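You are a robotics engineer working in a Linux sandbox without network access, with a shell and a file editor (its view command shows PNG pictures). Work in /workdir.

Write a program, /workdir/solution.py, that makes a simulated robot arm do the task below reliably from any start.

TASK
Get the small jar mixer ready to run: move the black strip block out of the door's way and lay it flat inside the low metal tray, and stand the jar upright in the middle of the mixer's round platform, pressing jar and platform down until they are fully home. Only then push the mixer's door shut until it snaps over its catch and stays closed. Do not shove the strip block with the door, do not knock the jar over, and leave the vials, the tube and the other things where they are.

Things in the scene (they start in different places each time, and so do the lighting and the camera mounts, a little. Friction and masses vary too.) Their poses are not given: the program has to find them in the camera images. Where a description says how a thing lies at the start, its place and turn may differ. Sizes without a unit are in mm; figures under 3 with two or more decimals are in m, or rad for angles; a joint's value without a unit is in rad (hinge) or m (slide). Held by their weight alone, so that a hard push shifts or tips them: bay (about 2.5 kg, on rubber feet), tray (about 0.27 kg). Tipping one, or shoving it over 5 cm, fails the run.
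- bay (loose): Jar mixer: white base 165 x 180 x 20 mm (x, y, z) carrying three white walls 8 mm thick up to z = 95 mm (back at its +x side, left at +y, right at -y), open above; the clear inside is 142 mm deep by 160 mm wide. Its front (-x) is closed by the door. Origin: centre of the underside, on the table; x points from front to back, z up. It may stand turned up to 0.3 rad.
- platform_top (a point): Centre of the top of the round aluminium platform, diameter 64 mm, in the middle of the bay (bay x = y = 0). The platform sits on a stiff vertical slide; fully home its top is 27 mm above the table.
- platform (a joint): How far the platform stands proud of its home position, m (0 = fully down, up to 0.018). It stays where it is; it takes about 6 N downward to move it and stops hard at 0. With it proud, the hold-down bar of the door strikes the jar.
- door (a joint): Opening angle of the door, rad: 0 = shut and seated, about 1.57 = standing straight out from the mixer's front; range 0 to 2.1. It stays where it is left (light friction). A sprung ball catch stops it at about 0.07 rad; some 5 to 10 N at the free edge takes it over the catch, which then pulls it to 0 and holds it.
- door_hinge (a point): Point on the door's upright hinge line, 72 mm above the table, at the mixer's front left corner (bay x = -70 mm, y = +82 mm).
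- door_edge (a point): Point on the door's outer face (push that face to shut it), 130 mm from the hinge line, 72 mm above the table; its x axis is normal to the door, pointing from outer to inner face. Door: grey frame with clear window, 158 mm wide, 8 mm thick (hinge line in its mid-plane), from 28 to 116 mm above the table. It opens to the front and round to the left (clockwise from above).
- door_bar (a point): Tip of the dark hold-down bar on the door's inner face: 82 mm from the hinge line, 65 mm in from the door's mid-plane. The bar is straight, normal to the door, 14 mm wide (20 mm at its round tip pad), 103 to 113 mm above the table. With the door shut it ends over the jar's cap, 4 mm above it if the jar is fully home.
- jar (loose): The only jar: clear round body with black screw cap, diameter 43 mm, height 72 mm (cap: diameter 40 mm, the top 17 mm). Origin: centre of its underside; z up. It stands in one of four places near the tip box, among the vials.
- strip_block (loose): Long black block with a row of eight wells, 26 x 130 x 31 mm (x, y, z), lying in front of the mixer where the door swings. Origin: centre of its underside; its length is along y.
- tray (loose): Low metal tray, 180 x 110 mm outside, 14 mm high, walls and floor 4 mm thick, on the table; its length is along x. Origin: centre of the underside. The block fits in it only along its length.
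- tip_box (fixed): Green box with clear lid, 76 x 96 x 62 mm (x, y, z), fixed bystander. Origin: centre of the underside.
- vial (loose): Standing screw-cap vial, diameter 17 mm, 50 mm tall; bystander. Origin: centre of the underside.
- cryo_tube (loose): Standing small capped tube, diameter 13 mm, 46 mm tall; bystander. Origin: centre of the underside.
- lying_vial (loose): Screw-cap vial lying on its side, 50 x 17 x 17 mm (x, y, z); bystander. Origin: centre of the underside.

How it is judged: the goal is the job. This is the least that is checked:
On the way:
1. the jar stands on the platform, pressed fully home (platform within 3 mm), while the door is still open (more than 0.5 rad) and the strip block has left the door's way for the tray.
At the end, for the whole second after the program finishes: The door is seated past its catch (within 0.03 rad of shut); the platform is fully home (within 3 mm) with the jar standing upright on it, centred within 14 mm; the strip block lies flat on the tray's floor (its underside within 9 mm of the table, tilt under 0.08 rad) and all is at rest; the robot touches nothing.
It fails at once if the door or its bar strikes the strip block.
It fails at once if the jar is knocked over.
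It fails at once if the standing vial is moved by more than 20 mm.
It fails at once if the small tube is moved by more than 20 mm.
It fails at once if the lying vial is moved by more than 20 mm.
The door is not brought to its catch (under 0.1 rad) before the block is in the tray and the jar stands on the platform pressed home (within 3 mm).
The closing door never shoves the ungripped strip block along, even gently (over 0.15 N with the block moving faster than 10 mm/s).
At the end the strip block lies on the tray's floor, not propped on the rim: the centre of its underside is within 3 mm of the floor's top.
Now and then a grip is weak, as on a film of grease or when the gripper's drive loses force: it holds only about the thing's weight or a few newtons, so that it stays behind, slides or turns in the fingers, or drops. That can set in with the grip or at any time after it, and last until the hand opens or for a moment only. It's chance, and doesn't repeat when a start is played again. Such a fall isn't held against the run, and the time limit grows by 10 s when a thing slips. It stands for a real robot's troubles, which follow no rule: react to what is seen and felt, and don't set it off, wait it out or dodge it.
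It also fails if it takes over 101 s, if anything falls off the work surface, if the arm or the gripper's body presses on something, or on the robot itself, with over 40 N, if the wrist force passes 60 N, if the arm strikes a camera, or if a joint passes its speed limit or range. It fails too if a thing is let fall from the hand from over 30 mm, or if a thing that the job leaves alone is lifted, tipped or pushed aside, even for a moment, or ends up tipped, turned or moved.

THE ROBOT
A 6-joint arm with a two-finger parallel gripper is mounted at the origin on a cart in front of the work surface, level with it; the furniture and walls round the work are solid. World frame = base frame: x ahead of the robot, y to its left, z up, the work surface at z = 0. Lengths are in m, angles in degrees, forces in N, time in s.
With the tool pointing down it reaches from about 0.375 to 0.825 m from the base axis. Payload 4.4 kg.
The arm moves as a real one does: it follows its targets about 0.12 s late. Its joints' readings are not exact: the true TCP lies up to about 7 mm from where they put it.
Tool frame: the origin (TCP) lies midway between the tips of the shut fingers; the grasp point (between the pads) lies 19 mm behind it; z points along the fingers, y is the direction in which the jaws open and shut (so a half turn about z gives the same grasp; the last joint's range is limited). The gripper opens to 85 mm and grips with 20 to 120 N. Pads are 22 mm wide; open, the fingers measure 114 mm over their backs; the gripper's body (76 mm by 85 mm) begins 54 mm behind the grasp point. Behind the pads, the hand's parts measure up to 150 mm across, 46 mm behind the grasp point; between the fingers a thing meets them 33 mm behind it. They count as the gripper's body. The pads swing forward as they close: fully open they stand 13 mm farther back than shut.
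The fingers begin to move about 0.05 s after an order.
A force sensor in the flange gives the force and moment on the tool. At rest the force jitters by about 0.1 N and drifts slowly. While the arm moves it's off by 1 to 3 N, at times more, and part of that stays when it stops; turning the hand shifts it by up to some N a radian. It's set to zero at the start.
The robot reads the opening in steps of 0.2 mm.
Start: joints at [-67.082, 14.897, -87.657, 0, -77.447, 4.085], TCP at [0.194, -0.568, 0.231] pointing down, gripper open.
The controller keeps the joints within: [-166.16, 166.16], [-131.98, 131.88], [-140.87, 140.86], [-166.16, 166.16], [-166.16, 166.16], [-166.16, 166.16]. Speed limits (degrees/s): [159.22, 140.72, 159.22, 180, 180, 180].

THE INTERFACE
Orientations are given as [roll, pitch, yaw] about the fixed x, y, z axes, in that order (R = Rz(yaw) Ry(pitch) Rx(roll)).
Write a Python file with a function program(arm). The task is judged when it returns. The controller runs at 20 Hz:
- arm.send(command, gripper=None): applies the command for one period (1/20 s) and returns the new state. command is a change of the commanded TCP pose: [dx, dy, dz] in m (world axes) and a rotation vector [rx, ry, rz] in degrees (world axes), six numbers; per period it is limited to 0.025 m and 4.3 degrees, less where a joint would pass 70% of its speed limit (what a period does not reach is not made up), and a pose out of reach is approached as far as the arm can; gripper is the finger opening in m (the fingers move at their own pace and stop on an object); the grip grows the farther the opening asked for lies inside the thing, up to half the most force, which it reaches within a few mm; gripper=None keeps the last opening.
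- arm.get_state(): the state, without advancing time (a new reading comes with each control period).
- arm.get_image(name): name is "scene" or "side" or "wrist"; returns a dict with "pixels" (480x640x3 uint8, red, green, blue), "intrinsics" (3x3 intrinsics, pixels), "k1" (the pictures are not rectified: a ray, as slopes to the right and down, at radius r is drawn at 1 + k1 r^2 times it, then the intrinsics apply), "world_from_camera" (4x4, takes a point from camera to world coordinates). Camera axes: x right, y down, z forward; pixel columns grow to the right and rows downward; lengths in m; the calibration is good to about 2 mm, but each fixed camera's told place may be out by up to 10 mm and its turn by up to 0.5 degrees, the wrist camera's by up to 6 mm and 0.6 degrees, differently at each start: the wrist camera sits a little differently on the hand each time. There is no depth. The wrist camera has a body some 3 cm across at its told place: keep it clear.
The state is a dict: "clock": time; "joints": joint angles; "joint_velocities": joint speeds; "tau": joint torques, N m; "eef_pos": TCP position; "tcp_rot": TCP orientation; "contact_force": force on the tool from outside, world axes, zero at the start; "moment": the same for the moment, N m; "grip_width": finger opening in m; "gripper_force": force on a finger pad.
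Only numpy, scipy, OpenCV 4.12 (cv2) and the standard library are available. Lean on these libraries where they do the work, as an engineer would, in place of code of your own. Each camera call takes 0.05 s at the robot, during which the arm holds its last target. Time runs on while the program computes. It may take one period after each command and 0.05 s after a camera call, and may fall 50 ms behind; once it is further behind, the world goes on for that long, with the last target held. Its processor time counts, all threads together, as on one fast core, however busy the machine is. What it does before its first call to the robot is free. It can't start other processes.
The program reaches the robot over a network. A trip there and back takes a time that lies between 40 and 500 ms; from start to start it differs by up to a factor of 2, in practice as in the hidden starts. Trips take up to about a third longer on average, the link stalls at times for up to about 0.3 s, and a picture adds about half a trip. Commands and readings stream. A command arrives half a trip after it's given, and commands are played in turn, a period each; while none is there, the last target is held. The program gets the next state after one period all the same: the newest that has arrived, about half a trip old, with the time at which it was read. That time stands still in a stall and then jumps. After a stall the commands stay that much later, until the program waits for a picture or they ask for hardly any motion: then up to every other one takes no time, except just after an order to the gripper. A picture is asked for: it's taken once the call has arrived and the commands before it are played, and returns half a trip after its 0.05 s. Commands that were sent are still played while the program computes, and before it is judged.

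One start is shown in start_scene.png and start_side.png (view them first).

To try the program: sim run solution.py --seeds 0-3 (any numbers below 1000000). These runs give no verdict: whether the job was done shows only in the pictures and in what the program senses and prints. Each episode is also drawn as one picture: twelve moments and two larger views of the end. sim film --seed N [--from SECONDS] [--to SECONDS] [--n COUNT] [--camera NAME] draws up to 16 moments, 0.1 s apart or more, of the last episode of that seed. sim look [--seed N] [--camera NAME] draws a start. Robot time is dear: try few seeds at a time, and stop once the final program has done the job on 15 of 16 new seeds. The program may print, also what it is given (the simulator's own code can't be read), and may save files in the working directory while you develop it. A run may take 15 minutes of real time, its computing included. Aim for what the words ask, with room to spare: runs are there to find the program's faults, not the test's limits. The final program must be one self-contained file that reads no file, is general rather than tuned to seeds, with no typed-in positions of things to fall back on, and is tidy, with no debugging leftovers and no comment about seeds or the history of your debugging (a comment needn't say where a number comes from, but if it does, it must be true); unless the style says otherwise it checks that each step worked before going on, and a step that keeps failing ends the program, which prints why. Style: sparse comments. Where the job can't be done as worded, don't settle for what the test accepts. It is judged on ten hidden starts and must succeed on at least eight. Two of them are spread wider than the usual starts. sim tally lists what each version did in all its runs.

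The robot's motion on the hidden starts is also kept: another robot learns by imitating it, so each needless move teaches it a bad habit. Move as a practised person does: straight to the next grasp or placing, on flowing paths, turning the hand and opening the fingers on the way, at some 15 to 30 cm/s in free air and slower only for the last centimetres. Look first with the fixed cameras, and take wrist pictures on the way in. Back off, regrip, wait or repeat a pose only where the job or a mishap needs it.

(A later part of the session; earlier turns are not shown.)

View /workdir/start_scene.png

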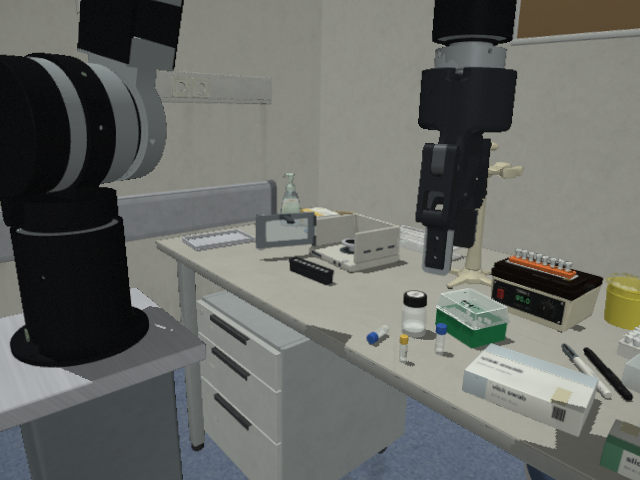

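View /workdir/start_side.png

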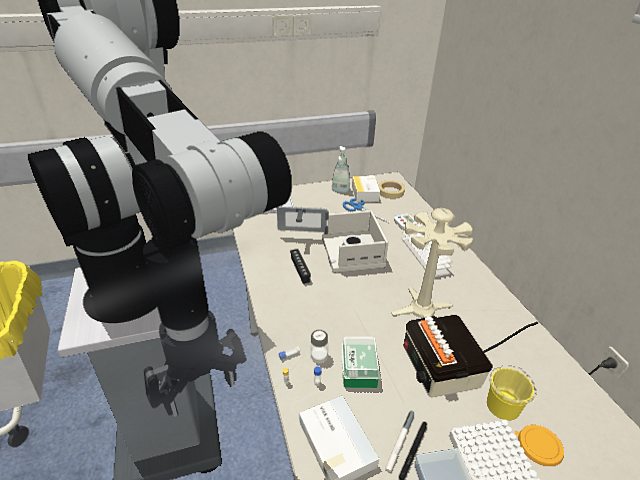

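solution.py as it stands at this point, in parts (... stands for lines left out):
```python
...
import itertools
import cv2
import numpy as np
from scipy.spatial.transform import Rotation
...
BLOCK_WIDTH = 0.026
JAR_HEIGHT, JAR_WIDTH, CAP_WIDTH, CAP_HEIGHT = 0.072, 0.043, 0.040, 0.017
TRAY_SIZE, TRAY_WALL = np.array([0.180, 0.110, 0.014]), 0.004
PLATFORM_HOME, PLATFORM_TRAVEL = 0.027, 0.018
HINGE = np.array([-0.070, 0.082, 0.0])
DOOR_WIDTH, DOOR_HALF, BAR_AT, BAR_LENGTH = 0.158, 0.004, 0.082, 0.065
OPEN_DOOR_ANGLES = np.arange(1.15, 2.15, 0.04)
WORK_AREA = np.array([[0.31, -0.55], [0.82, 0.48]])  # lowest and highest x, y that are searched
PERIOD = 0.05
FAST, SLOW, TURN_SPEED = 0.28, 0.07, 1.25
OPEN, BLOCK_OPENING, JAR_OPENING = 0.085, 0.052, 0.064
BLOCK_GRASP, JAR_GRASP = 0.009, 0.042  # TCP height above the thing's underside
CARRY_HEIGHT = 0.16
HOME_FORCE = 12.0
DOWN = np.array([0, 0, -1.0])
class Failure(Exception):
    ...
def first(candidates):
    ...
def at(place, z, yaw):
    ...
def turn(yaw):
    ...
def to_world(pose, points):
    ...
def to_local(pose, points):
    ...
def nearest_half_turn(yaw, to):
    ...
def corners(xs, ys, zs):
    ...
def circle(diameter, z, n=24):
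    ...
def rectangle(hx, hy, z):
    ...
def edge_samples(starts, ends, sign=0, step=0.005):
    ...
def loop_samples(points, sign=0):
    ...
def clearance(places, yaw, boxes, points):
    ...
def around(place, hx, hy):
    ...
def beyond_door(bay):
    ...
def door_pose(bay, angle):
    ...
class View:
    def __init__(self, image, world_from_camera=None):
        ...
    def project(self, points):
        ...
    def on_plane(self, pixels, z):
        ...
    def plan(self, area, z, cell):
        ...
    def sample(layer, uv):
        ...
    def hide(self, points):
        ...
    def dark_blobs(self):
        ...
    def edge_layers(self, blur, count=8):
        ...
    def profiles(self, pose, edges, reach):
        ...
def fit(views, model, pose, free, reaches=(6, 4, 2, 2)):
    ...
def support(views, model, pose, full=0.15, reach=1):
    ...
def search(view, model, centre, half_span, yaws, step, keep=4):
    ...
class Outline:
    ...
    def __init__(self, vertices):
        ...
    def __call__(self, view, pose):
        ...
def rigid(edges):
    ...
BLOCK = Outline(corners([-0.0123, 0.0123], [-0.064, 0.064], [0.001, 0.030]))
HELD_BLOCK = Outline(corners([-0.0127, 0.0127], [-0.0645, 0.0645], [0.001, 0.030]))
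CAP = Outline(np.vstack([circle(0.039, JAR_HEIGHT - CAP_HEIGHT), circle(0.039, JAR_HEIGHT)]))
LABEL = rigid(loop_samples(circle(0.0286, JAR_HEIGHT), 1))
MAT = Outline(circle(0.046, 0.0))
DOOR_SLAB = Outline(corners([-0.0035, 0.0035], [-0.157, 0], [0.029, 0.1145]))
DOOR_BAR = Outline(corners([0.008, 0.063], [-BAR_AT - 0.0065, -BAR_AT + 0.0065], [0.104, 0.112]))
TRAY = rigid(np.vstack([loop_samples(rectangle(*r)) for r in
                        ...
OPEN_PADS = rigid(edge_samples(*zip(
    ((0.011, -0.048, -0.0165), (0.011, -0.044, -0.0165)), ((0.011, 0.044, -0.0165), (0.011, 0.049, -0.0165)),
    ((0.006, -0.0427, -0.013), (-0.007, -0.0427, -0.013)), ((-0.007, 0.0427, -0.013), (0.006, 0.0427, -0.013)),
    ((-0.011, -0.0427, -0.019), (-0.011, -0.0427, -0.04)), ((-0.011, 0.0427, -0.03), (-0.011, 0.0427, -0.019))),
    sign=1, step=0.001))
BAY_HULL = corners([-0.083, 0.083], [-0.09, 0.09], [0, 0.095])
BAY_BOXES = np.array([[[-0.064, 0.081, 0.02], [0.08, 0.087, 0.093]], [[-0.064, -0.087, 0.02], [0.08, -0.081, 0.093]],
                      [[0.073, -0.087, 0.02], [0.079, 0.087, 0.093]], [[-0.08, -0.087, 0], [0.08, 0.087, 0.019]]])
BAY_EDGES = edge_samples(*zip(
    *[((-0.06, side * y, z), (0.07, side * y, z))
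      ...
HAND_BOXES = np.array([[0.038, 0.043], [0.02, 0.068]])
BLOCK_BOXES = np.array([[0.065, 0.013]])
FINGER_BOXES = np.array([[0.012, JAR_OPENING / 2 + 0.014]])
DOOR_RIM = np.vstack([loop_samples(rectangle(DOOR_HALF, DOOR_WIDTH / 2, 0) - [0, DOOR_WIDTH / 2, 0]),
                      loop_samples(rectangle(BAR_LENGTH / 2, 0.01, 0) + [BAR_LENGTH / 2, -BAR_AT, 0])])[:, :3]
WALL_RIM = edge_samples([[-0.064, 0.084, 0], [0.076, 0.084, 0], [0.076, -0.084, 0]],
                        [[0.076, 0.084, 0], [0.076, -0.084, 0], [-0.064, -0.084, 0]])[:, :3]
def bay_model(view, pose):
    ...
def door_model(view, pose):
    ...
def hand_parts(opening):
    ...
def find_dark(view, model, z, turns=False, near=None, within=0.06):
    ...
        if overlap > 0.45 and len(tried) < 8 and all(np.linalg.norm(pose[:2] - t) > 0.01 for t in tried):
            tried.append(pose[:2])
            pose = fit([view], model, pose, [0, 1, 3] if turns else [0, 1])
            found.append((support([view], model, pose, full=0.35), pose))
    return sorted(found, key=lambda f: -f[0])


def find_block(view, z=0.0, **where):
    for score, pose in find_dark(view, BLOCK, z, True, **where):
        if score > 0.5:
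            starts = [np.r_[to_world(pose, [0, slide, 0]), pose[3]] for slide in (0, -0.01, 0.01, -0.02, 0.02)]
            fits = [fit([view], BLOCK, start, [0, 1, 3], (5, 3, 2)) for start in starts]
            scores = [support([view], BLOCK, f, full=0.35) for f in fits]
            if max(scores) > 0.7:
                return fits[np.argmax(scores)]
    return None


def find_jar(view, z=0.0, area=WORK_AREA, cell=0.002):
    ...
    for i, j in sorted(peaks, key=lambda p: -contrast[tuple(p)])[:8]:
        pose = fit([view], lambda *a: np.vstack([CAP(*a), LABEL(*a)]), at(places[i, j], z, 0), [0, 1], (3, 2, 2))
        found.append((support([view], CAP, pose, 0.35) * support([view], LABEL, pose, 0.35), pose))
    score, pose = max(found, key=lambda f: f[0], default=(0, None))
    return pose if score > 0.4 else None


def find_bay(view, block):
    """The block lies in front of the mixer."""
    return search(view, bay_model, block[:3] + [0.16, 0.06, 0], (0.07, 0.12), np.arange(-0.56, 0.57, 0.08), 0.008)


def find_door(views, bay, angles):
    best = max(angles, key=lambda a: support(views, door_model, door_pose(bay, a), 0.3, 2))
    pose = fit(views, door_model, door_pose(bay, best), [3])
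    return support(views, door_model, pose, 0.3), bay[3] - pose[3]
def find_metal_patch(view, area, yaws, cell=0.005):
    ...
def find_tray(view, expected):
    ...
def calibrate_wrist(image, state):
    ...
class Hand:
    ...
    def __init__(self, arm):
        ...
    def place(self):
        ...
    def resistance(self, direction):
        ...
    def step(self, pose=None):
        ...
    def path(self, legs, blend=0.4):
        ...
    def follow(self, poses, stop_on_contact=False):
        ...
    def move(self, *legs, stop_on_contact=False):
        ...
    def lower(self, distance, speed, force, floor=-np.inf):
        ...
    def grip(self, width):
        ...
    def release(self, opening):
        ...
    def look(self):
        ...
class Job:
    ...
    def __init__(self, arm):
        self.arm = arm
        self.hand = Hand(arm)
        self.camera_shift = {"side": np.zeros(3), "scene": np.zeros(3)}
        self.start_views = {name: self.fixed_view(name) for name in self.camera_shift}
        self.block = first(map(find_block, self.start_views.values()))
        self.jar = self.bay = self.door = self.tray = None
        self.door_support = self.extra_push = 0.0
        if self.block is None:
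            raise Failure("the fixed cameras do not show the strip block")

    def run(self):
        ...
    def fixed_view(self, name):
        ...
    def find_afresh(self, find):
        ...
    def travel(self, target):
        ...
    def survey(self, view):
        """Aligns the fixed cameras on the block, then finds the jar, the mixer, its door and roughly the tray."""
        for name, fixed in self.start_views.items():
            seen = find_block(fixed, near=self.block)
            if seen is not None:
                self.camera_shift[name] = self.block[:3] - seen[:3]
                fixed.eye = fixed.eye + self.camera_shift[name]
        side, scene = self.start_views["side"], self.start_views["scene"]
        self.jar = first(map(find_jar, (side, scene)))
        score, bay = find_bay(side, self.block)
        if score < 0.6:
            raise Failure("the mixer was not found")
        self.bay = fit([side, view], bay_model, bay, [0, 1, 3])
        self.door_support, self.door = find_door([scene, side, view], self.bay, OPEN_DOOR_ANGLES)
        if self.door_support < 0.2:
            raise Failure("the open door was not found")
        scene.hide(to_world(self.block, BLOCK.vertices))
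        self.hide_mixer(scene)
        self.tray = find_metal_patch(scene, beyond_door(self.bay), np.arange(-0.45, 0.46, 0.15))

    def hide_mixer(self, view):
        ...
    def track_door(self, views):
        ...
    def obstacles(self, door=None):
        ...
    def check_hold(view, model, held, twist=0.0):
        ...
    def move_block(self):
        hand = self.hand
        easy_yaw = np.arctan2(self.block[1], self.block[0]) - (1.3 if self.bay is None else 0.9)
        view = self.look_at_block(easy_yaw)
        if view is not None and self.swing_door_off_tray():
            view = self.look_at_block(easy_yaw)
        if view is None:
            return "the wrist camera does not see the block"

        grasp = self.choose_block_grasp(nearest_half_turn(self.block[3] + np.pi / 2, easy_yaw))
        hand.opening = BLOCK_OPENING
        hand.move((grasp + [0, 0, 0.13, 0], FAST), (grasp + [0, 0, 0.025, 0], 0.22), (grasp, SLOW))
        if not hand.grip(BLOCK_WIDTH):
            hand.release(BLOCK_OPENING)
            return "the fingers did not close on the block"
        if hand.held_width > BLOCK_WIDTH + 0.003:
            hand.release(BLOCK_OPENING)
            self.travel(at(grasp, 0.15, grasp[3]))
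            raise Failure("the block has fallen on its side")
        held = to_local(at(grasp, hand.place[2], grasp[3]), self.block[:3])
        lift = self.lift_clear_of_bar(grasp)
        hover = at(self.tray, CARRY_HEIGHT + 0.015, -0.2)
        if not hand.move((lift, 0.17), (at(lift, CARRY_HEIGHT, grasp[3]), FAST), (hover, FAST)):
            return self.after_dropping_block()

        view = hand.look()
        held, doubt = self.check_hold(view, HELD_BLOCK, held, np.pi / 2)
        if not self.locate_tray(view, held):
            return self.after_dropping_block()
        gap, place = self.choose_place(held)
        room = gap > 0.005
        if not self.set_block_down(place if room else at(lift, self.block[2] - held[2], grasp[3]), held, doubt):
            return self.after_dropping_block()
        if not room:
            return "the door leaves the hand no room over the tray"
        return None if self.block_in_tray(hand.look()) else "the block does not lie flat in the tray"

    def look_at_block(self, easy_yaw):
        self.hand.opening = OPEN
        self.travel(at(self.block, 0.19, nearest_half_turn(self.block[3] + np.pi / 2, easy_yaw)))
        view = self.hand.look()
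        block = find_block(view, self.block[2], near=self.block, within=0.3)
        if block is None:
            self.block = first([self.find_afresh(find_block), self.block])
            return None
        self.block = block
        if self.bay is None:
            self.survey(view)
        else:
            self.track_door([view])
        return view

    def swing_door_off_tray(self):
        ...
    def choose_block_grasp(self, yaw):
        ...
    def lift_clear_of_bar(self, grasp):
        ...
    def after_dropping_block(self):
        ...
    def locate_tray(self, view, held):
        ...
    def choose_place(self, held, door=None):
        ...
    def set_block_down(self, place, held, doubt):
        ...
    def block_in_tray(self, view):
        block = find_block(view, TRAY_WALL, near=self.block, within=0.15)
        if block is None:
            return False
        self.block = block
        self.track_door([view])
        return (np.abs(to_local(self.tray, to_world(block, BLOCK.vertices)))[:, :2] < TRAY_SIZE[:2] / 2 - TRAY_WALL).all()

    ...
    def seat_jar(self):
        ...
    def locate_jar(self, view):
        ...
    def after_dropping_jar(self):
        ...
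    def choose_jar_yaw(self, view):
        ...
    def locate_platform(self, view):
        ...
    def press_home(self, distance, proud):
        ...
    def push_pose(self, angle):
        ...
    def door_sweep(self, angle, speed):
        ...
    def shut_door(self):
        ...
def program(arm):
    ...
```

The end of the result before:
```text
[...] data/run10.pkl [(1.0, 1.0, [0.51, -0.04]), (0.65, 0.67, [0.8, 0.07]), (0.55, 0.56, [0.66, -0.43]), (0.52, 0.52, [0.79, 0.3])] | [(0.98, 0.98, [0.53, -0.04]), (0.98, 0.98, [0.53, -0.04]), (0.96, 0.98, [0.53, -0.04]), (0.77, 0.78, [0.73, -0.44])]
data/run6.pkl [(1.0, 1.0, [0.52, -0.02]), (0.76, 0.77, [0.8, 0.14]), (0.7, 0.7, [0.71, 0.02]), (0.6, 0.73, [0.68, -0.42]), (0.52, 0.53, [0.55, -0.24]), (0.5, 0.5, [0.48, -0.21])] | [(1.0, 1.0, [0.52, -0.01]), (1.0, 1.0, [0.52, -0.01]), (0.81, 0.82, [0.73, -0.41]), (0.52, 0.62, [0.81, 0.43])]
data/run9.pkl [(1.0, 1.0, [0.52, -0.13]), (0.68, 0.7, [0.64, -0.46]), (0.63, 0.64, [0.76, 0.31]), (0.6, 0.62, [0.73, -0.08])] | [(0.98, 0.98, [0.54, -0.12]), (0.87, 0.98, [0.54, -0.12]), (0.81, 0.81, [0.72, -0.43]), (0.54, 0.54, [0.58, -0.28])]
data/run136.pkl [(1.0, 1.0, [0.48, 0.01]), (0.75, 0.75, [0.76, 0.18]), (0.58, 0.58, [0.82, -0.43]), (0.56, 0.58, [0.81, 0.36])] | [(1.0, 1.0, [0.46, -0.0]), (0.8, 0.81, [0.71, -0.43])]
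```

```bash
cd /workdir && cat > t11.py <<'E'
exec(open('t10.py').read().split('def cands')[0])
def cands(view):
    out=[]
    for score,pose in find_dark(view,BLOCK,0.,True):
        if score>.5:
            starts = [np.r_[to_world(pose, [0, slide, 0]), pose[3]] for slide in (0, -0.01, 0.01, -0.02, 0.02)]
            fits = [fit([view], BLOCK, start, [0, 1, 3], (5, 3, 2)) for start in starts]
            scores = [support([view], BLOCK, f, full=0.35) for f in fits]
            out.append((max(scores),fits[np.argmax(scores)]))
    return out
C={s:(cands(a),cands(b)) for s,(a,b) in L.items()}
if __name__=='__main__':
  tiles=[]
  for s in (215,120,141,131,173,148):
    for v,cs in zip(L[s],C[s]):
        for q,p in cs[:2]:
            u=v.project(p[:3]).astype(int);im=cv2.resize(cv2.getRectSubPix(v.rgb[...,::-1].copy(),(90,70),tuple(map(float,u))),None,fx=4,fy=4,interpolation=cv2.INTER_NEAREST)
            for w in v.project(to_world(p,BLOCK(v,p)[:,:3])): cv2.circle(im,tuple(((w-u+[45,35])*4).astype(int)),1,(0,255,0),-1)
            cv2.putText(im,f'{s} {q:.2f}',(5,20),0,.7,(0,0,255),2);tiles.append(im)
  cv2.imwrite('a.png',np.vstack([np.hstack(tiles[i:i+4]) for i in range(0,24,4)]))
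E
python3 t11.py
```

View /workdir/a.png

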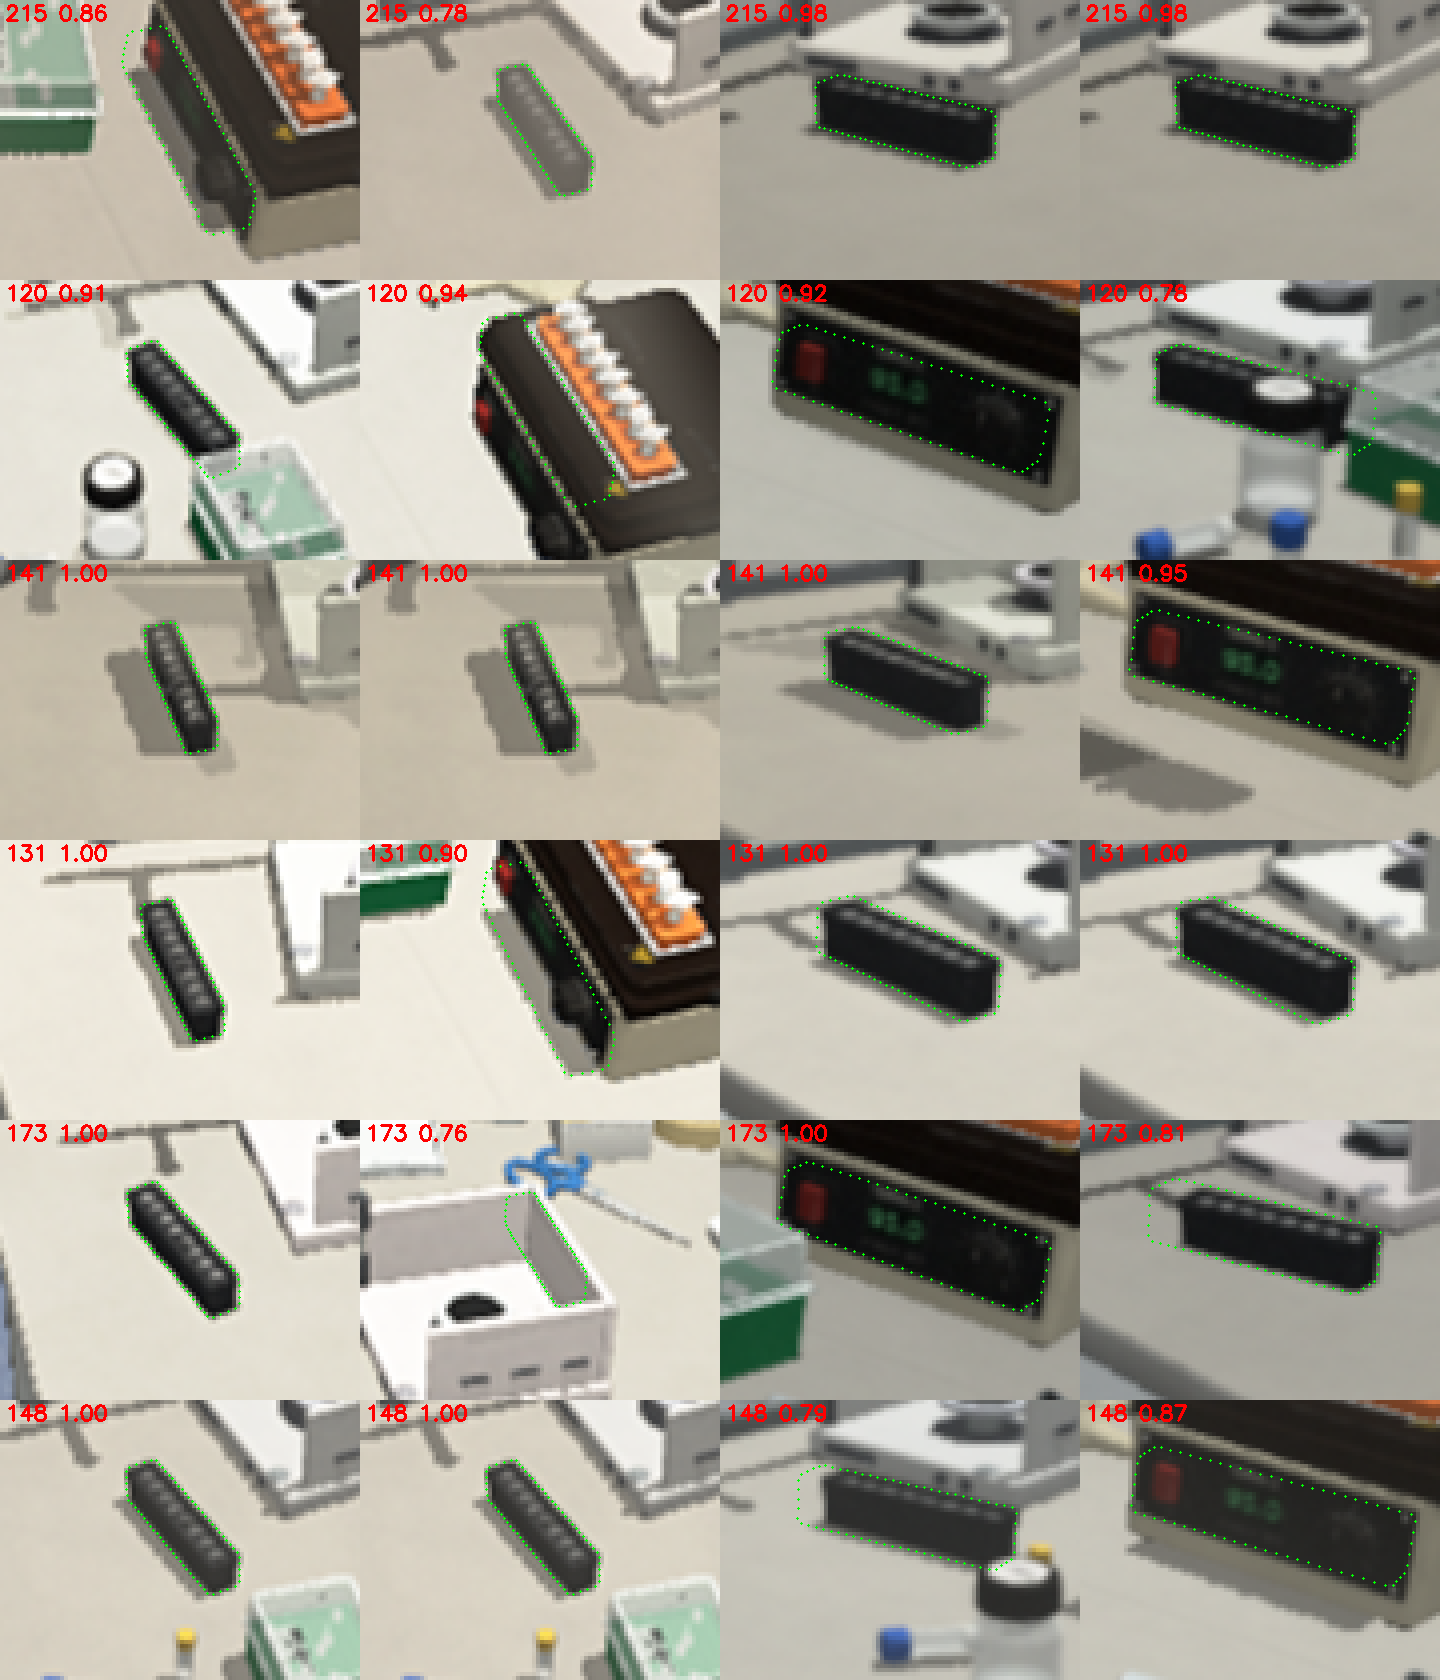

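```bash
cd /workdir && cat > t12.py <<'E'
__name__='x'
exec(open('t11.py').read())
good=[];bad=[];t=0;n=0
for s,(a,b) in C.items():
    si=L[s][0]
    true=max([c for c in a if c[1][1]>-.25 and c[1][0]<.62],key=lambda c:c[0])[1]
    seen=[]
    for q,p in a+b:
        if q<.7 or any(np.linalg.norm(p[:2]-x)<.005 for x in seen): continue
        seen.append(p[:2])
        t0=time.process_time();qb,bay=find_bay(si,p);t+=time.process_time()-t0;n+=1
        (good if np.linalg.norm(p[:2]-true[:2])<.08 else bad).append((round(float(qb),2),round(float(q),2),s,p[:2].round(2).tolist(),to_local(bay,p[:3])[:2].round(2).tolist()))
print(t/n)
print(*sorted(good,key=lambda g:g[0])[:12],sep='\n');print();print(*sorted(bad,key=lambda g:g[0])[-25:],sep='\n')
print(max(b[0] for b in bad if b[3][1]<-.3))
g=np.array([x[4] for x in good if x[0]>.6]);print(g.min(0),g.max(0))
for v in L[215]: print(find_jar(v))
E
python3 t12.py
```

```text
0.11354067992705877
(0.79, 1.0, 154, [0.52, 0.02], [-0.17, -0.06])
(0.79, 0.94, 154, [0.53, 0.01], [-0.16, -0.08])
(0.86, 1.0, 132, [0.49, -0.12], [-0.17, -0.07])
(0.86, 1.0, 132, [0.49, -0.13], [-0.17, -0.09])
(0.86, 1.0, 156, [0.41, -0.02], [-0.17, -0.06])
(0.86, 0.99, 156, [0.41, -0.07], [-0.15, -0.11])
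(0.88, 1.0, 106, [0.46, -0.09], [-0.17, -0.08])
(0.88, 1.0, 106, [0.45, -0.12], [-0.18, -0.11])
(0.88, 1.0, 151, [0.47, 0.03], [-0.18, -0.06])
(0.88, 0.96, 151, [0.5, -0.01], [-0.15, -0.1])
(0.89, 1.0, 133, [0.53, -0.08], [-0.16, -0.06])
(0.89, 0.9, 133, [0.54, -0.09], [-0.16, -0.07])

(0.8, 0.76, 173, [0.71, 0.15], [-0.15, -0.09])
(0.8, 0.75, 'data/run8.pkl', [0.73, 0.22], [-0.14, 0.0])
(0.81, 0.71, 159, [0.71, 0.06], [-0.16, -0.18])
(0.81, 0.81, 'data/run5.pkl', [0.77, 0.08], [-0.11, -0.17])
(0.82, 0.77, 118, [0.75, 0.13], [-0.13, -0.14])
(0.82, 0.76, 136, [0.74, 0.17], [-0.13, -0.07])
(0.82, 0.77, 147, [0.74, 0.12], [-0.13, -0.14])
(0.82, 0.77, 152, [0.76, 0.09], [-0.11, -0.16])
(0.82, 0.72, 'data/run13.pkl', [0.78, 0.28], [-0.09, 0.04])
(0.82, 0.75, 'data/run136.pkl', [0.76, 0.18], [-0.13, -0.07])
(0.83, 0.82, 101, [0.76, 0.05], [-0.11, -0.2])
(0.83, 0.71, 107, [0.78, 0.32], [-0.1, 0.06])
(0.83, 0.76, 113, [0.72, 0.12], [-0.15, -0.12])
(0.83, 0.83, 146, [0.78, 0.32], [-0.09, 0.09])
(0.83, 0.79, 150, [0.79, 0.08], [-0.08, -0.19])
(0.83, 0.77, 155, [0.79, 0.19], [-0.09, -0.07])
(0.83, 0.8, 172, [0.77, 0.15], [-0.1, -0.1])
(0.84, 0.74, 105, [0.73, 0.22], [-0.1, -0.01])
(0.84, 0.74, 131, [0.75, 0.08], [-0.11, -0.18])
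(0.84, 0.73, 131, [0.77, 0.32], [-0.1, 0.06])
(0.84, 0.77, 'data/run16.pkl', [0.74, 0.14], [-0.13, -0.1])
(0.84, 0.73, 'data/run16.pkl', [0.79, 0.32], [-0.09, 0.09])
(0.84, 0.77, 'data/run6.pkl', [0.8, 0.14], [-0.08, -0.11])
(0.95, 0.73, 150, [0.48, -0.18], [-0.19, -0.18])
(0.99, 0.73, 148, [0.53, -0.15], [-0.19, -0.17])
0.62
[-0.21 -0.15] [-0.14 -0.02]
[ 0.412 -0.358  0.     0.   ]
[ 0.422 -0.365  0.     0.   ]
```

```bash
cd /workdir && python3 - <<'E'
import pickle,cv2,numpy as np,glob
d=pickle.load(open('data/p215.pkl','rb'))
top=np.hstack([d['side']['pixels'],d['scene']['pixels'],np.zeros((480,640,3),np.uint8)])
t=[]
for f in sorted(glob.glob('data/run*.pkl')):
    ims=pickle.load(open(f,'rb'))[0]
    t.append(cv2.resize([i for i in ims if i['name']=='side'][0]['pixels'],(320,240)))
cv2.imwrite('a.png',np.vstack([top]+[np.hstack(t[i:i+6]) for i in (0,6,12)])[...,::-1])
E
```

View /workdir/a.png

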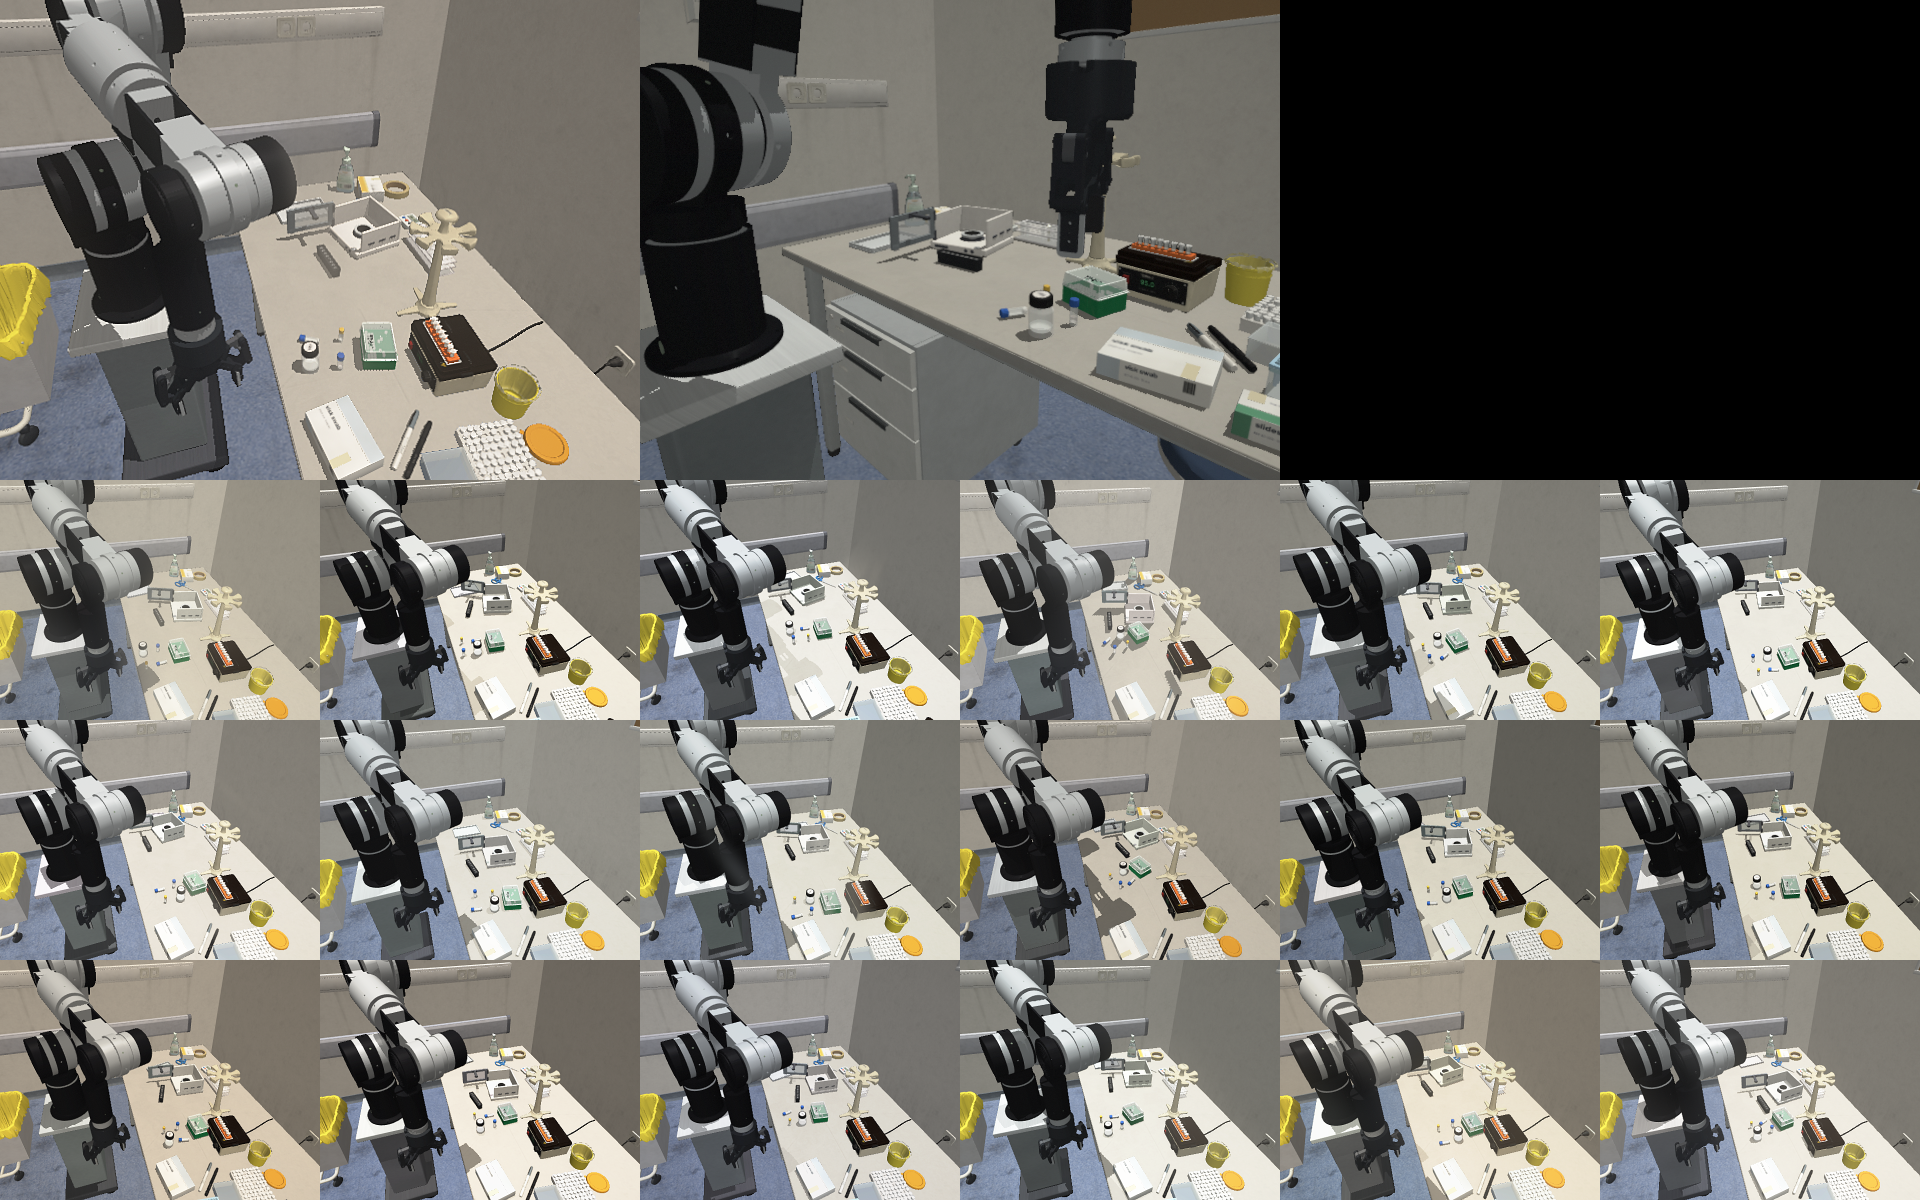

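```bash
cd /workdir && cp solution.py sol_v12.py && python3 - <<'E'
s=open('solution.py').read()
def rep(a,b):
    global s
    assert s.count(a)==1,a
    s=s.replace(a,b)
rep('''def find_block(view, z=0.0, **where):
    for score, pose in find_dark''','''def block_fits(view, z=0.0, **where):
    for score, pose in find_dark''')
rep('''                return fits[np.argmax(scores)]
    return None
''','''                yield max(scores), fits[np.argmax(scores)]


def find_block(view, near, z=0.0, within=0.06):
    return first(pose for _, pose in block_fits(view, z, near=near, within=within))
''')
rep('''def find_bay(view, block):
    """The block lies in front of the mixer."""
    return search(view, bay_model, block[:3] + [0.16, 0.06, 0], (0.07, 0.12), np.arange(-0.56, 0.57, 0.08), 0.008)
''','''def find_block_and_bay(side, scene):
    """Other dark things can look like the block: it is the one that both cameras show and the mixer stands behind."""
    fits = [list(block_fits(view)) for view in (side, scene)]

    def votes(block):
        return sum(max((s for s, pose in f if np.linalg.norm(pose[:2] - block[:2]) < 0.07), default=0) for f in fits)

    for block in sorted((pose for f in fits for _, pose in f), key=votes, reverse=True):
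        score, bay = search(side, bay_model, block[:3] + [0.16, 0.06, 0], (0.07, 0.12), np.arange(-0.56, 0.57, 0.08), 0.008)
        if score > 0.68:
            return block, bay
    raise Failure("the fixed cameras do not show the strip block in front of the mixer")
''')
rep('''        self.block = first(map(find_block, self.start_views.values()))
        self.jar = self.bay = self.door = self.tray = None
        self.door_support = self.extra_push = 0.0
        if self.block is None:
            raise Failure("the fixed cameras do not show the strip block")
''','''        self.block, self.bay = find_block_and_bay(**self.start_views)
        self.jar = self.door = self.tray = None
        self.door_support = self.extra_push = 0.0
''')
rep('''then finds the jar, the mixer, its door and roughly the tray."""''','''then finds the jar, the mixer's door and roughly the tray."""''')
rep("find_block(fixed, near=self.block)","find_block(fixed, self.block)")
rep('''        score, bay = find_bay(side, self.block)
        if score < 0.6:
            raise Failure("the mixer was not found")
        self.bay = fit([side, view], bay_model, bay, [0, 1, 3])
''','''        self.bay = fit([side, view], bay_model, self.bay + np.r_[self.camera_shift["side"], 0], [0, 1, 3])
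''')
rep("(1.3 if self.bay is None else 0.9)","(1.3 if self.door is None else 0.9)")
rep("find_block(view, self.block[2], near=self.block, within=0.3)","find_block(view, self.block, self.block[2], 0.3)")
rep("self.find_afresh(find_block)","self.find_afresh(lambda fixed: find_block(fixed, self.block, within=0.2))")
rep("        if self.bay is None:\n            self.survey","        if self.door is None:\n            self.survey")
rep("find_block(view, TRAY_WALL, near=self.block, within=0.15)","find_block(view, self.block, TRAY_WALL, 0.15)")
open('solution.py','w').write(s)
E
cat > t13.py <<'E'
exec(open('t10.py').read().split('def cands')[0])
import sol_v12 as old, sys
def smudge(v,p,alpha,r=35):
    u=v.project(p);yy,xx=np.mgrid[:480,:640];m=np.exp(-((xx-u[0])**2+(yy-u[1])**2)/(2*r*r))[...,None]
    im=v.rgb.astype(np.float32);bl=cv2.GaussianBlur(im,(0,0),1.2);im=im*(1-.5*m)+.5*m*bl
    T=np.eye(4);T[:3,:3]=v.R;T[:3,3]=v.eye
    return View(dict(pixels=(im*(1-alpha*m)+alpha*m*np.array([205,195,185])).astype(np.uint8),intrinsics=v.K,k1=v.k1),T)
if __name__=='__main__':
  from collections import Counter
  R=Counter();T=0
  for s,(si,sc) in L.items():
    t0=time.process_time();b,bay=find_block_and_bay(si,sc);T+=time.process_time()-t0
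    if s!=215 and np.linalg.norm((b-old.find_block(si))[:2])>.004: print('DIFF',s,b,old.find_block(si))
    if s==215: print(b,bay)
    j=find_jar(si)
    for al in (.5,.7):
      for nm,(a,c) in dict(blk_side=(smudge(si,b[:3],al),sc),blk_scene=(si,smudge(sc,b[:3],al)),bay_side=(smudge(si,bay[:3]+[0,0,.04],al),sc)).items():
        try: b2,bay2=find_block_and_bay(a,c);r='ok' if np.linalg.norm((b2-b)[:2])<.06 and np.linalg.norm((bay2-bay)[:2])<.006 else 'wrongbay' if np.linalg.norm((b2-b)[:2])<.06 else 'wrong'
        except Failure: r='none'
        R[nm,al,r]+=1
      a=smudge(si,j[:3]+[0,0,.07],al);j2=first(map(find_jar,(a,sc)))
      r='none' if j2 is None else 'ok' if np.linalg.norm((j2-j)[:2])<.06 else 'wrong';R['jar',al,r]+=1
      if r=='wrong': print('jar',s,al,j,j2,find_jar(a) is None)
  print(T/len(L));[print(k,v) for k,v in sorted(R.items())]
E
python3 t13.py
```

```text
jar 100 0.5 [ 0.429 -0.309  0.     0.   ] [0.709 0.19  0.    0.   ] False
jar 100 0.7 [ 0.429 -0.309  0.     0.   ] [0.709 0.19  0.    0.   ] False
jar 101 0.5 [ 0.457 -0.281  0.     0.   ] [0.711 0.182 0.    0.   ] False
jar 101 0.7 [ 0.457 -0.281  0.     0.   ] [0.711 0.182 0.    0.   ] False
jar 103 0.5 [ 0.425 -0.175  0.     0.   ] [ 0.635 -0.512  0.     0.   ] False
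jar 103 0.7 [ 0.425 -0.175  0.     0.   ] [ 0.635 -0.512  0.     0.   ] False
jar 105 0.5 [ 0.447 -0.367  0.     0.   ] [ 0.637 -0.509  0.     0.   ] False
jar 105 0.7 [ 0.447 -0.367  0.     0.   ] [ 0.637 -0.508  0.     0.   ] False
jar 106 0.5 [ 0.43  -0.279  0.     0.   ] [0.711 0.183 0.    0.   ] False
jar 106 0.7 [ 0.43  -0.279  0.     0.   ] [0.711 0.183 0.    0.   ] False
jar 107 0.5 [ 0.449 -0.307  0.     0.   ] [0.712 0.196 0.    0.   ] False
jar 107 0.7 [ 0.449 -0.307  0.     0.   ] [0.712 0.196 0.    0.   ] False
jar 108 0.5 [ 0.528 -0.373  0.     0.   ] [0.711 0.185 0.    0.   ] False
jar 108 0.7 [ 0.528 -0.373  0.     0.   ] [0.711 0.185 0.    0.   ] False
jar 109 0.5 [ 0.455 -0.191  0.     0.   ] [ 0.633 -0.513  0.     0.   ] False
jar 109 0.7 [ 0.455 -0.191  0.     0.   ] [ 0.633 -0.513  0.     0.   ] False
jar 110 0.5 [ 0.435 -0.337  0.     0.   ] [0.709 0.169 0.    0.   ] False
jar 110 0.7 [ 0.435 -0.337  0.     0.   ] [0.709 0.169 0.    0.   ] False
jar 111 0.7 [ 0.391 -0.236  0.     0.   ] [ 0.642 -0.456  0.     0.   ] False
jar 113 0.5 [ 0.419 -0.323  0.     0.   ] [0.71  0.183 0.    0.   ] False
jar 113 0.7 [ 0.419 -0.323  0.     0.   ] [0.71  0.183 0.    0.   ] False
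jar 116 0.5 [ 0.467 -0.351  0.     0.   ] [0.709 0.173 0.    0.   ] False
jar 116 0.7 [ 0.467 -0.351  0.     0.   ] [0.709 0.173 0.    0.   ] False
jar 118 0.5 [ 0.446 -0.255  0.     0.   ] [0.71  0.203 0.    0.   ] False
jar 118 0.7 [ 0.446 -0.255  0.     0.   ] [0.71  0.203 0.    0.   ] False
jar 119 0.5 [ 0.415 -0.254  0.     0.   ] [0.712 0.186 0.    0.   ] False
jar 119 0.7 [ 0.415 -0.254  0.     0.   ] [0.712 0.186 0.    0.   ] False
jar 122 0.5 [ 0.454 -0.374  0.     0.   ] [0.709 0.202 0.    0.   ] False
jar 122 0.7 [ 0.454 -0.374  0.     0.   ] [0.709 0.202 0.    0.   ] False
jar 123 0.5 [ 0.504 -0.277  0.     0.   ] [0.708 0.169 0.    0.   ] False
jar 123 0.7 [ 0.504 -0.277  0.     0.   ] [0.708 0.169 0.    0.   ] False
jar 125 0.5 [ 0.382 -0.255  0.     0.   ] [0.709 0.174 0.    0.   ] False
jar 125 0.7 [ 0.382 -0.255  0.     0.   ] [0.71  0.174 0.    0.   ] False
jar 126 0.5 [ 0.486 -0.331  0.     0.   ] [ 0.637 -0.508  0.     0.   ] False
jar 126 0.7 [ 0.486 -0.331  0.     0.   ] [ 0.637 -0.509  0.     0.   ] False
jar 127 0.5 [ 0.457 -0.301  0.     0.   ] [0.745 0.193 0.    0.   ] False
jar 127 0.7 [ 0.457 -0.301  0.     0.   ] [0.745 0.193 0.    0.   ] False
jar 129 0.5 [ 0.369 -0.253  0.     0.   ] [ 0.718 -0.373  0.     0.   ] False
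jar 129 0.7 [ 0.369 -0.253  0.     0.   ] [ 0.718 -0.373  0.     0.   ] False
jar 130 0.5 [ 0.456 -0.288  0.     0.   ] [0.709 0.174 0.    0.   ] False
jar 130 0.7 [ 0.456 -0.288  0.     0.   ] [0.709 0.174 0.    0.   ] False
jar 131 0.5 [ 0.418 -0.34   0.     0.   ] [0.708 0.195 0.    0.   ] False
jar 131 0.7 [ 0.418 -0.34   0.     0.   ] [0.708 0.195 0.    0.   ] False
jar 132 0.5 [ 0.52  -0.301  0.     0.   ] [ 0.718 -0.372  0.     0.   ] False
jar 132 0.7 [ 0.52  -0.301  0.     0.   ] [0.713 0.203 0.    0.   ] False
jar 133 0.5 [ 0.444 -0.334  0.     0.   ] [0.691 0.163 0.    0.   ] False
jar 133 0.7 [ 0.444 -0.334  0.     0.   ] [0.691 0.163 0.    0.   ] False
jar 134 0.5 [ 0.52  -0.307  0.     0.   ] [0.711 0.2   0.    0.   ] False
jar 134 0.7 [ 0.52  -0.307  0.     0.   ] [0.711 0.2   0.    0.   ] False
jar 137 0.5 [ 0.387 -0.278  0.     0.   ] [0.708 0.174 0.    0.   ] False
jar 137 0.7 [ 0.387 -0.278  0.     0.   ] [0.708 0.174 0.    0.   ] False
jar 138 0.5 [ 0.423 -0.349  0.     0.   ] [0.612 0.045 0.    0.   ] False
jar 138 0.7 [ 0.423 -0.349  0.     0.   ] [ 0.643 -0.455  0.     0.   ] False
jar 139 0.5 [ 0.419 -0.294  0.     0.   ] [0.71  0.173 0.    0.   ] False
jar 139 0.7 [ 0.419 -0.294  0.     0.   ] [0.71  0.173 0.    0.   ] False
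jar 141 0.5 [ 0.493 -0.273  0.     0.   ] [0.695 0.072 0.    0.   ] False
jar 141 0.7 [ 0.493 -0.273  0.     0.   ] [0.695 0.072 0.    0.   ] False
jar 142 0.5 [ 0.526 -0.284  0.     0.   ] [0.711 0.202 0.    0.   ] False
jar 142 0.7 [ 0.526 -0.284  0.     0.   ] [0.711 0.202 0.    0.   ] False
jar 143 0.5 [ 0.484 -0.176  0.     0.   ] [ 0.637 -0.509  0.     0.   ] False
jar 143 0.7 [ 0.484 -0.176  0.     0.   ] [ 0.637 -0.509  0.     0.   ] False
jar 144 0.5 [ 0.446 -0.36   0.     0.   ] [0.714 0.202 0.    0.   ] False
jar 144 0.7 [ 0.446 -0.36   0.     0.   ] [0.714 0.202 0.    0.   ] False
jar 145 0.5 [ 0.48  -0.268  0.     0.   ] [0.744 0.201 0.    0.   ] False
jar 145 0.7 [ 0.48  -0.268  0.     0.   ] [0.744 0.201 0.    0.   ] False
jar 146 0.5 [ 0.52  -0.377  0.     0.   ] [0.705 0.171 0.    0.   ] False
jar 146 0.7 [ 0.52  -0.377  0.     0.   ] [0.705 0.171 0.    0.   ] False
jar 147 0.5 [ 0.454 -0.233  0.     0.   ] [0.711 0.195 0.    0.   ] False
jar 147 0.7 [ 0.454 -0.233  0.     0.   ] [0.711 0.195 0.    0.   ] False
jar 148 0.5 [ 0.418 -0.262  0.     0.   ] [0.742 0.203 0.    0.   ] False
jar 148 0.7 [ 0.418 -0.262  0.     0.   ] [0.742 0.203 0.    0.   ] False
jar 149 0.5 [ 0.459 -0.336  0.     0.   ] [0.711 0.169 0.    0.   ] False
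jar 149 0.7 [ 0.459 -0.336  0.     0.   ] [0.711 0.169 0.    0.   ] False
jar 150 0.5 [ 0.39  -0.271  0.     0.   ] [0.713 0.196 0.    0.   ] False
jar 150 0.7 [ 0.39  -0.271  0.     0.   ] [0.713 0.196 0.    0.   ] False
jar 152 0.5 [ 0.383 -0.37   0.     0.   ] [0.711 0.19  0.    0.   ] False
jar 152 0.7 [ 0.383 -0.37   0.     0.   ] [0.711 0.19  0.    0.   ] False
jar 155 0.5 [ 0.514 -0.339  0.     0.   ] [0.558 0.09  0.    0.   ] False
jar 155 0.7 [ 0.514 -0.339  0.     0.   ] [0.558 0.09  0.    0.   ] False
jar 156 0.5 [ 0.447 -0.317  0.     0.   ] [0.711 0.197 0.    0.   ] False
jar 156 0.7 [ 0.447 -0.317  0.     0.   ] [0.711 0.197 0.    0.   ] False
jar 157 0.5 [ 0.409 -0.194  0.     0.   ] [0.71  0.185 0.    0.   ] False
jar 157 0.7 [ 0.409 -0.194  0.     0.   ] [0.71  0.185 0.    0.   ] False
jar 158 0.5 [ 0.515 -0.401  0.     0.   ] [0.71  0.196 0.    0.   ] False
jar 158 0.7 [ 0.515 -0.401  0.     0.   ] [0.71  0.196 0.    0.   ] False
jar 159 0.5 [ 0.416 -0.309  0.     0.   ] [0.71  0.179 0.    0.   ] False
jar 159 0.7 [ 0.416 -0.309  0.     0.   ] [0.71  0.179 0.    0.   ] False
jar 160 0.5 [ 0.4   -0.296  0.     0.   ] [0.712 0.196 0.    0.   ] False
jar 160 0.7 [ 0.4   -0.296  0.     0.   ] [0.712 0.196 0.    0.   ] False
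jar 161 0.5 [ 0.373 -0.294  0.     0.   ] [0.71  0.169 0.    0.   ] False
jar 161 0.7 [ 0.373 -0.294  0.     0.   ] [0.71  0.169 0.    0.   ] False
jar 164 0.5 [ 0.422 -0.288  0.     0.   ] [ 0.642 -0.457  0.     0.   ] False
jar 164 0.7 [ 0.422 -0.288  0.     0.   ] [ 0.642 -0.457  0.     0.   ] False
jar 165 0.5 [ 0.386 -0.27   0.     0.   ] [0.651 0.021 0.    0.   ] False
jar 165 0.7 [ 0.386 -0.27   0.     0.   ] [0.651 0.021 0.    0.   ] False
jar 166 0.5 [ 0.458 -0.394  0.     0.   ] [0.711 0.2   0.    0.   ] False
jar 166 0.7 [ 0.458 -0.394  0.     0.   ] [0.711 0.2   0.    0.   ] False
jar 167 0.5 [ 0.407 -0.252  0.     0.   ] [0.708 0.197 0.    0.   ] False
jar 167 0.7 [ 0.407 -0.252  0.     0.   ] [0.708 0.197 0.    0.   ] False
jar 169 0.5 [ 0.407 -0.313  0.     0.   ] [0.71  0.187 0.    0.   ] False
jar 169 0.7 [ 0.407 -0.313  0.     0.   ] [0.71  0.187 0.    0.   ] False
jar 170 0.5 [ 0.478 -0.361  0.     0.   ] [0.668 0.038 0.    0.   ] False
jar 170 0.7 [ 0.478 -0.361  0.     0.   ] [0.668 0.038 0.    0.   ] False
jar 172 0.5 [ 0.458 -0.411  0.     0.   ] [ 0.636 -0.512  0.     0.   ] False
jar 172 0.7 [ 0.458 -0.411  0.     0.   ] [ 0.635 -0.512  0.     0.   ] False
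jar 173 0.5 [ 0.46  -0.328  0.     0.   ] [ 0.636 -0.51   0.     0.   ] False
jar 173 0.7 [ 0.46  -0.328  0.     0.   ] [ 0.636 -0.51   0.     0.   ] False
jar 175 0.7 [ 0.544 -0.372  0.     0.   ] [0.555 0.264 0.    0.   ] False
jar 176 0.5 [ 0.468 -0.312  0.     0.   ] [ 0.635 -0.51   0.     0.   ] False
jar 176 0.7 [ 0.468 -0.312  0.     0.   ] [ 0.635 -0.51   0.     0.   ] False
jar 178 0.7 [ 0.491 -0.437  0.     0.   ] [0.71  0.172 0.    0.   ] False
jar 179 0.5 [ 0.458 -0.309  0.     0.   ] [0.711 0.196 0.    0.   ] False
jar 179 0.7 [ 0.458 -0.309  0.     0.   ] [0.711 0.196 0.    0.   ] False
[ 0.568  0.006  0.    -3.031] [0.72  0.113 0.    0.238]
jar data/run100.pkl 0.5 [ 0.423 -0.329  0.     0.   ] [0.695 0.157 0.    0.   ] False
jar data/run100.pkl 0.7 [ 0.423 -0.329  0.     0.   ] [0.695 0.157 0.    0.   ] False
jar data/run16.pkl 0.5 [ 0.436 -0.3    0.     0.   ] [ 0.641 -0.518  0.     0.   ] False
jar data/run16.pkl 0.7 [ 0.436 -0.3    0.     0.   ] [ 0.641 -0.518  0.     0.   ] False
jar data/run12.pkl 0.5 [ 0.475 -0.35   0.     0.   ] [ 0.63  -0.508  0.     0.   ] False
jar data/run12.pkl 0.7 [ 0.475 -0.35   0.     0.   ] [ 0.63  -0.508  0.     0.   ] False
jar data/run103.pkl 0.5 [ 0.418 -0.163  0.     0.   ] [ 0.628 -0.5    0.     0.   ] False
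jar data/run103.pkl 0.7 [ 0.418 -0.163  0.     0.   ] [ 0.628 -0.5    0.     0.   ] False
jar data/run118.pkl 0.5 [ 0.46  -0.269  0.     0.   ] [0.725 0.175 0.    0.   ] False
jar data/run118.pkl 0.7 [ 0.46  -0.269  0.     0.   ] [0.725 0.175 0.    0.   ] False
jar data/run15.pkl 0.5 [ 0.47 -0.36  0.    0.  ] [0.708 0.17  0.    0.   ] False
jar data/run15.pkl 0.7 [ 0.47 -0.36  0.    0.  ] [0.708 0.17  0.    0.   ] False
jar data/run11.pkl 0.5 [ 0.484 -0.181  0.     0.   ] [0.711 0.186 0.    0.   ] False
jar data/run11.pkl 0.7 [ 0.484 -0.181  0.     0.   ] [0.711 0.186 0.    0.   ] False
jar data/run17.pkl 0.5 [ 0.446 -0.407  0.     0.   ] [0.7   0.163 0.    0.   ] False
jar data/run17.pkl 0.7 [ 0.446 -0.407  0.     0.   ] [0.7   0.163 0.    0.   ] False
jar data/run13.pkl 0.5 [ 0.488 -0.417  0.     0.   ] [0.707 0.173 0.    0.   ] False
jar data/run13.pkl 0.7 [ 0.488 -0.417  0.     0.   ] [0.707 0.173 0.    0.   ] False
jar data/run5.pkl 0.5 [ 0.441 -0.29   0.     0.   ] [0.71  0.185 0.    0.   ] False
jar data/run5.pkl 0.7 [ 0.441 -0.29   0.     0.   ] [0.71  0.185 0.    0.   ] False
jar data/run10.pkl 0.5 [ 0.363 -0.274  0.     0.   ] [0.709 0.194 0.    0.   ] False
jar data/run10.pkl 0.7 [ 0.363 -0.274  0.     0.   ] [0.709 0.194 0.    0.   ] False
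jar data/run6.pkl 0.5 [ 0.475 -0.248  0.     0.   ] [0.754 0.203 0.    0.   ] False
jar data/run6.pkl 0.7 [ 0.475 -0.248  0.     0.   ] [0.754 0.203 0.    0.   ] False
jar data/run9.pkl 0.5 [ 0.429 -0.347  0.     0.   ] [0.698 0.179 0.    0.   ] False
jar data/run9.pkl 0.7 [ 0.429 -0.347  0.     0.   ] [0.698 0.179 0.    0.   ] False
0.29894823582828345
('bay_side', 0.5, 'none') 4
('bay_side', 0.5, 'ok') 95
('bay_side', 0.7, 'none') 17
('bay_side', 0.7, 'ok') 81
('bay_side', 0.7, 'wrongbay') 1
('blk_scene', 0.5, 'ok') 99
('blk_scene', 0.7, 'ok') 99
('blk_side', 0.5, 'ok') 98
('blk_side', 0.5, 'wrongbay') 1
('blk_side', 0.7, 'ok') 95
('blk_side', 0.7, 'wrong') 3
('blk_side', 0.7, 'wrongbay') 1
('jar', 0.5, 'none') 2
('jar', 0.5, 'ok') 29
('jar', 0.5, 'wrong') 68
('jar', 0.7, 'none') 2
('jar', 0.7, 'ok') 26
('jar', 0.7, 'wrong') 71
```

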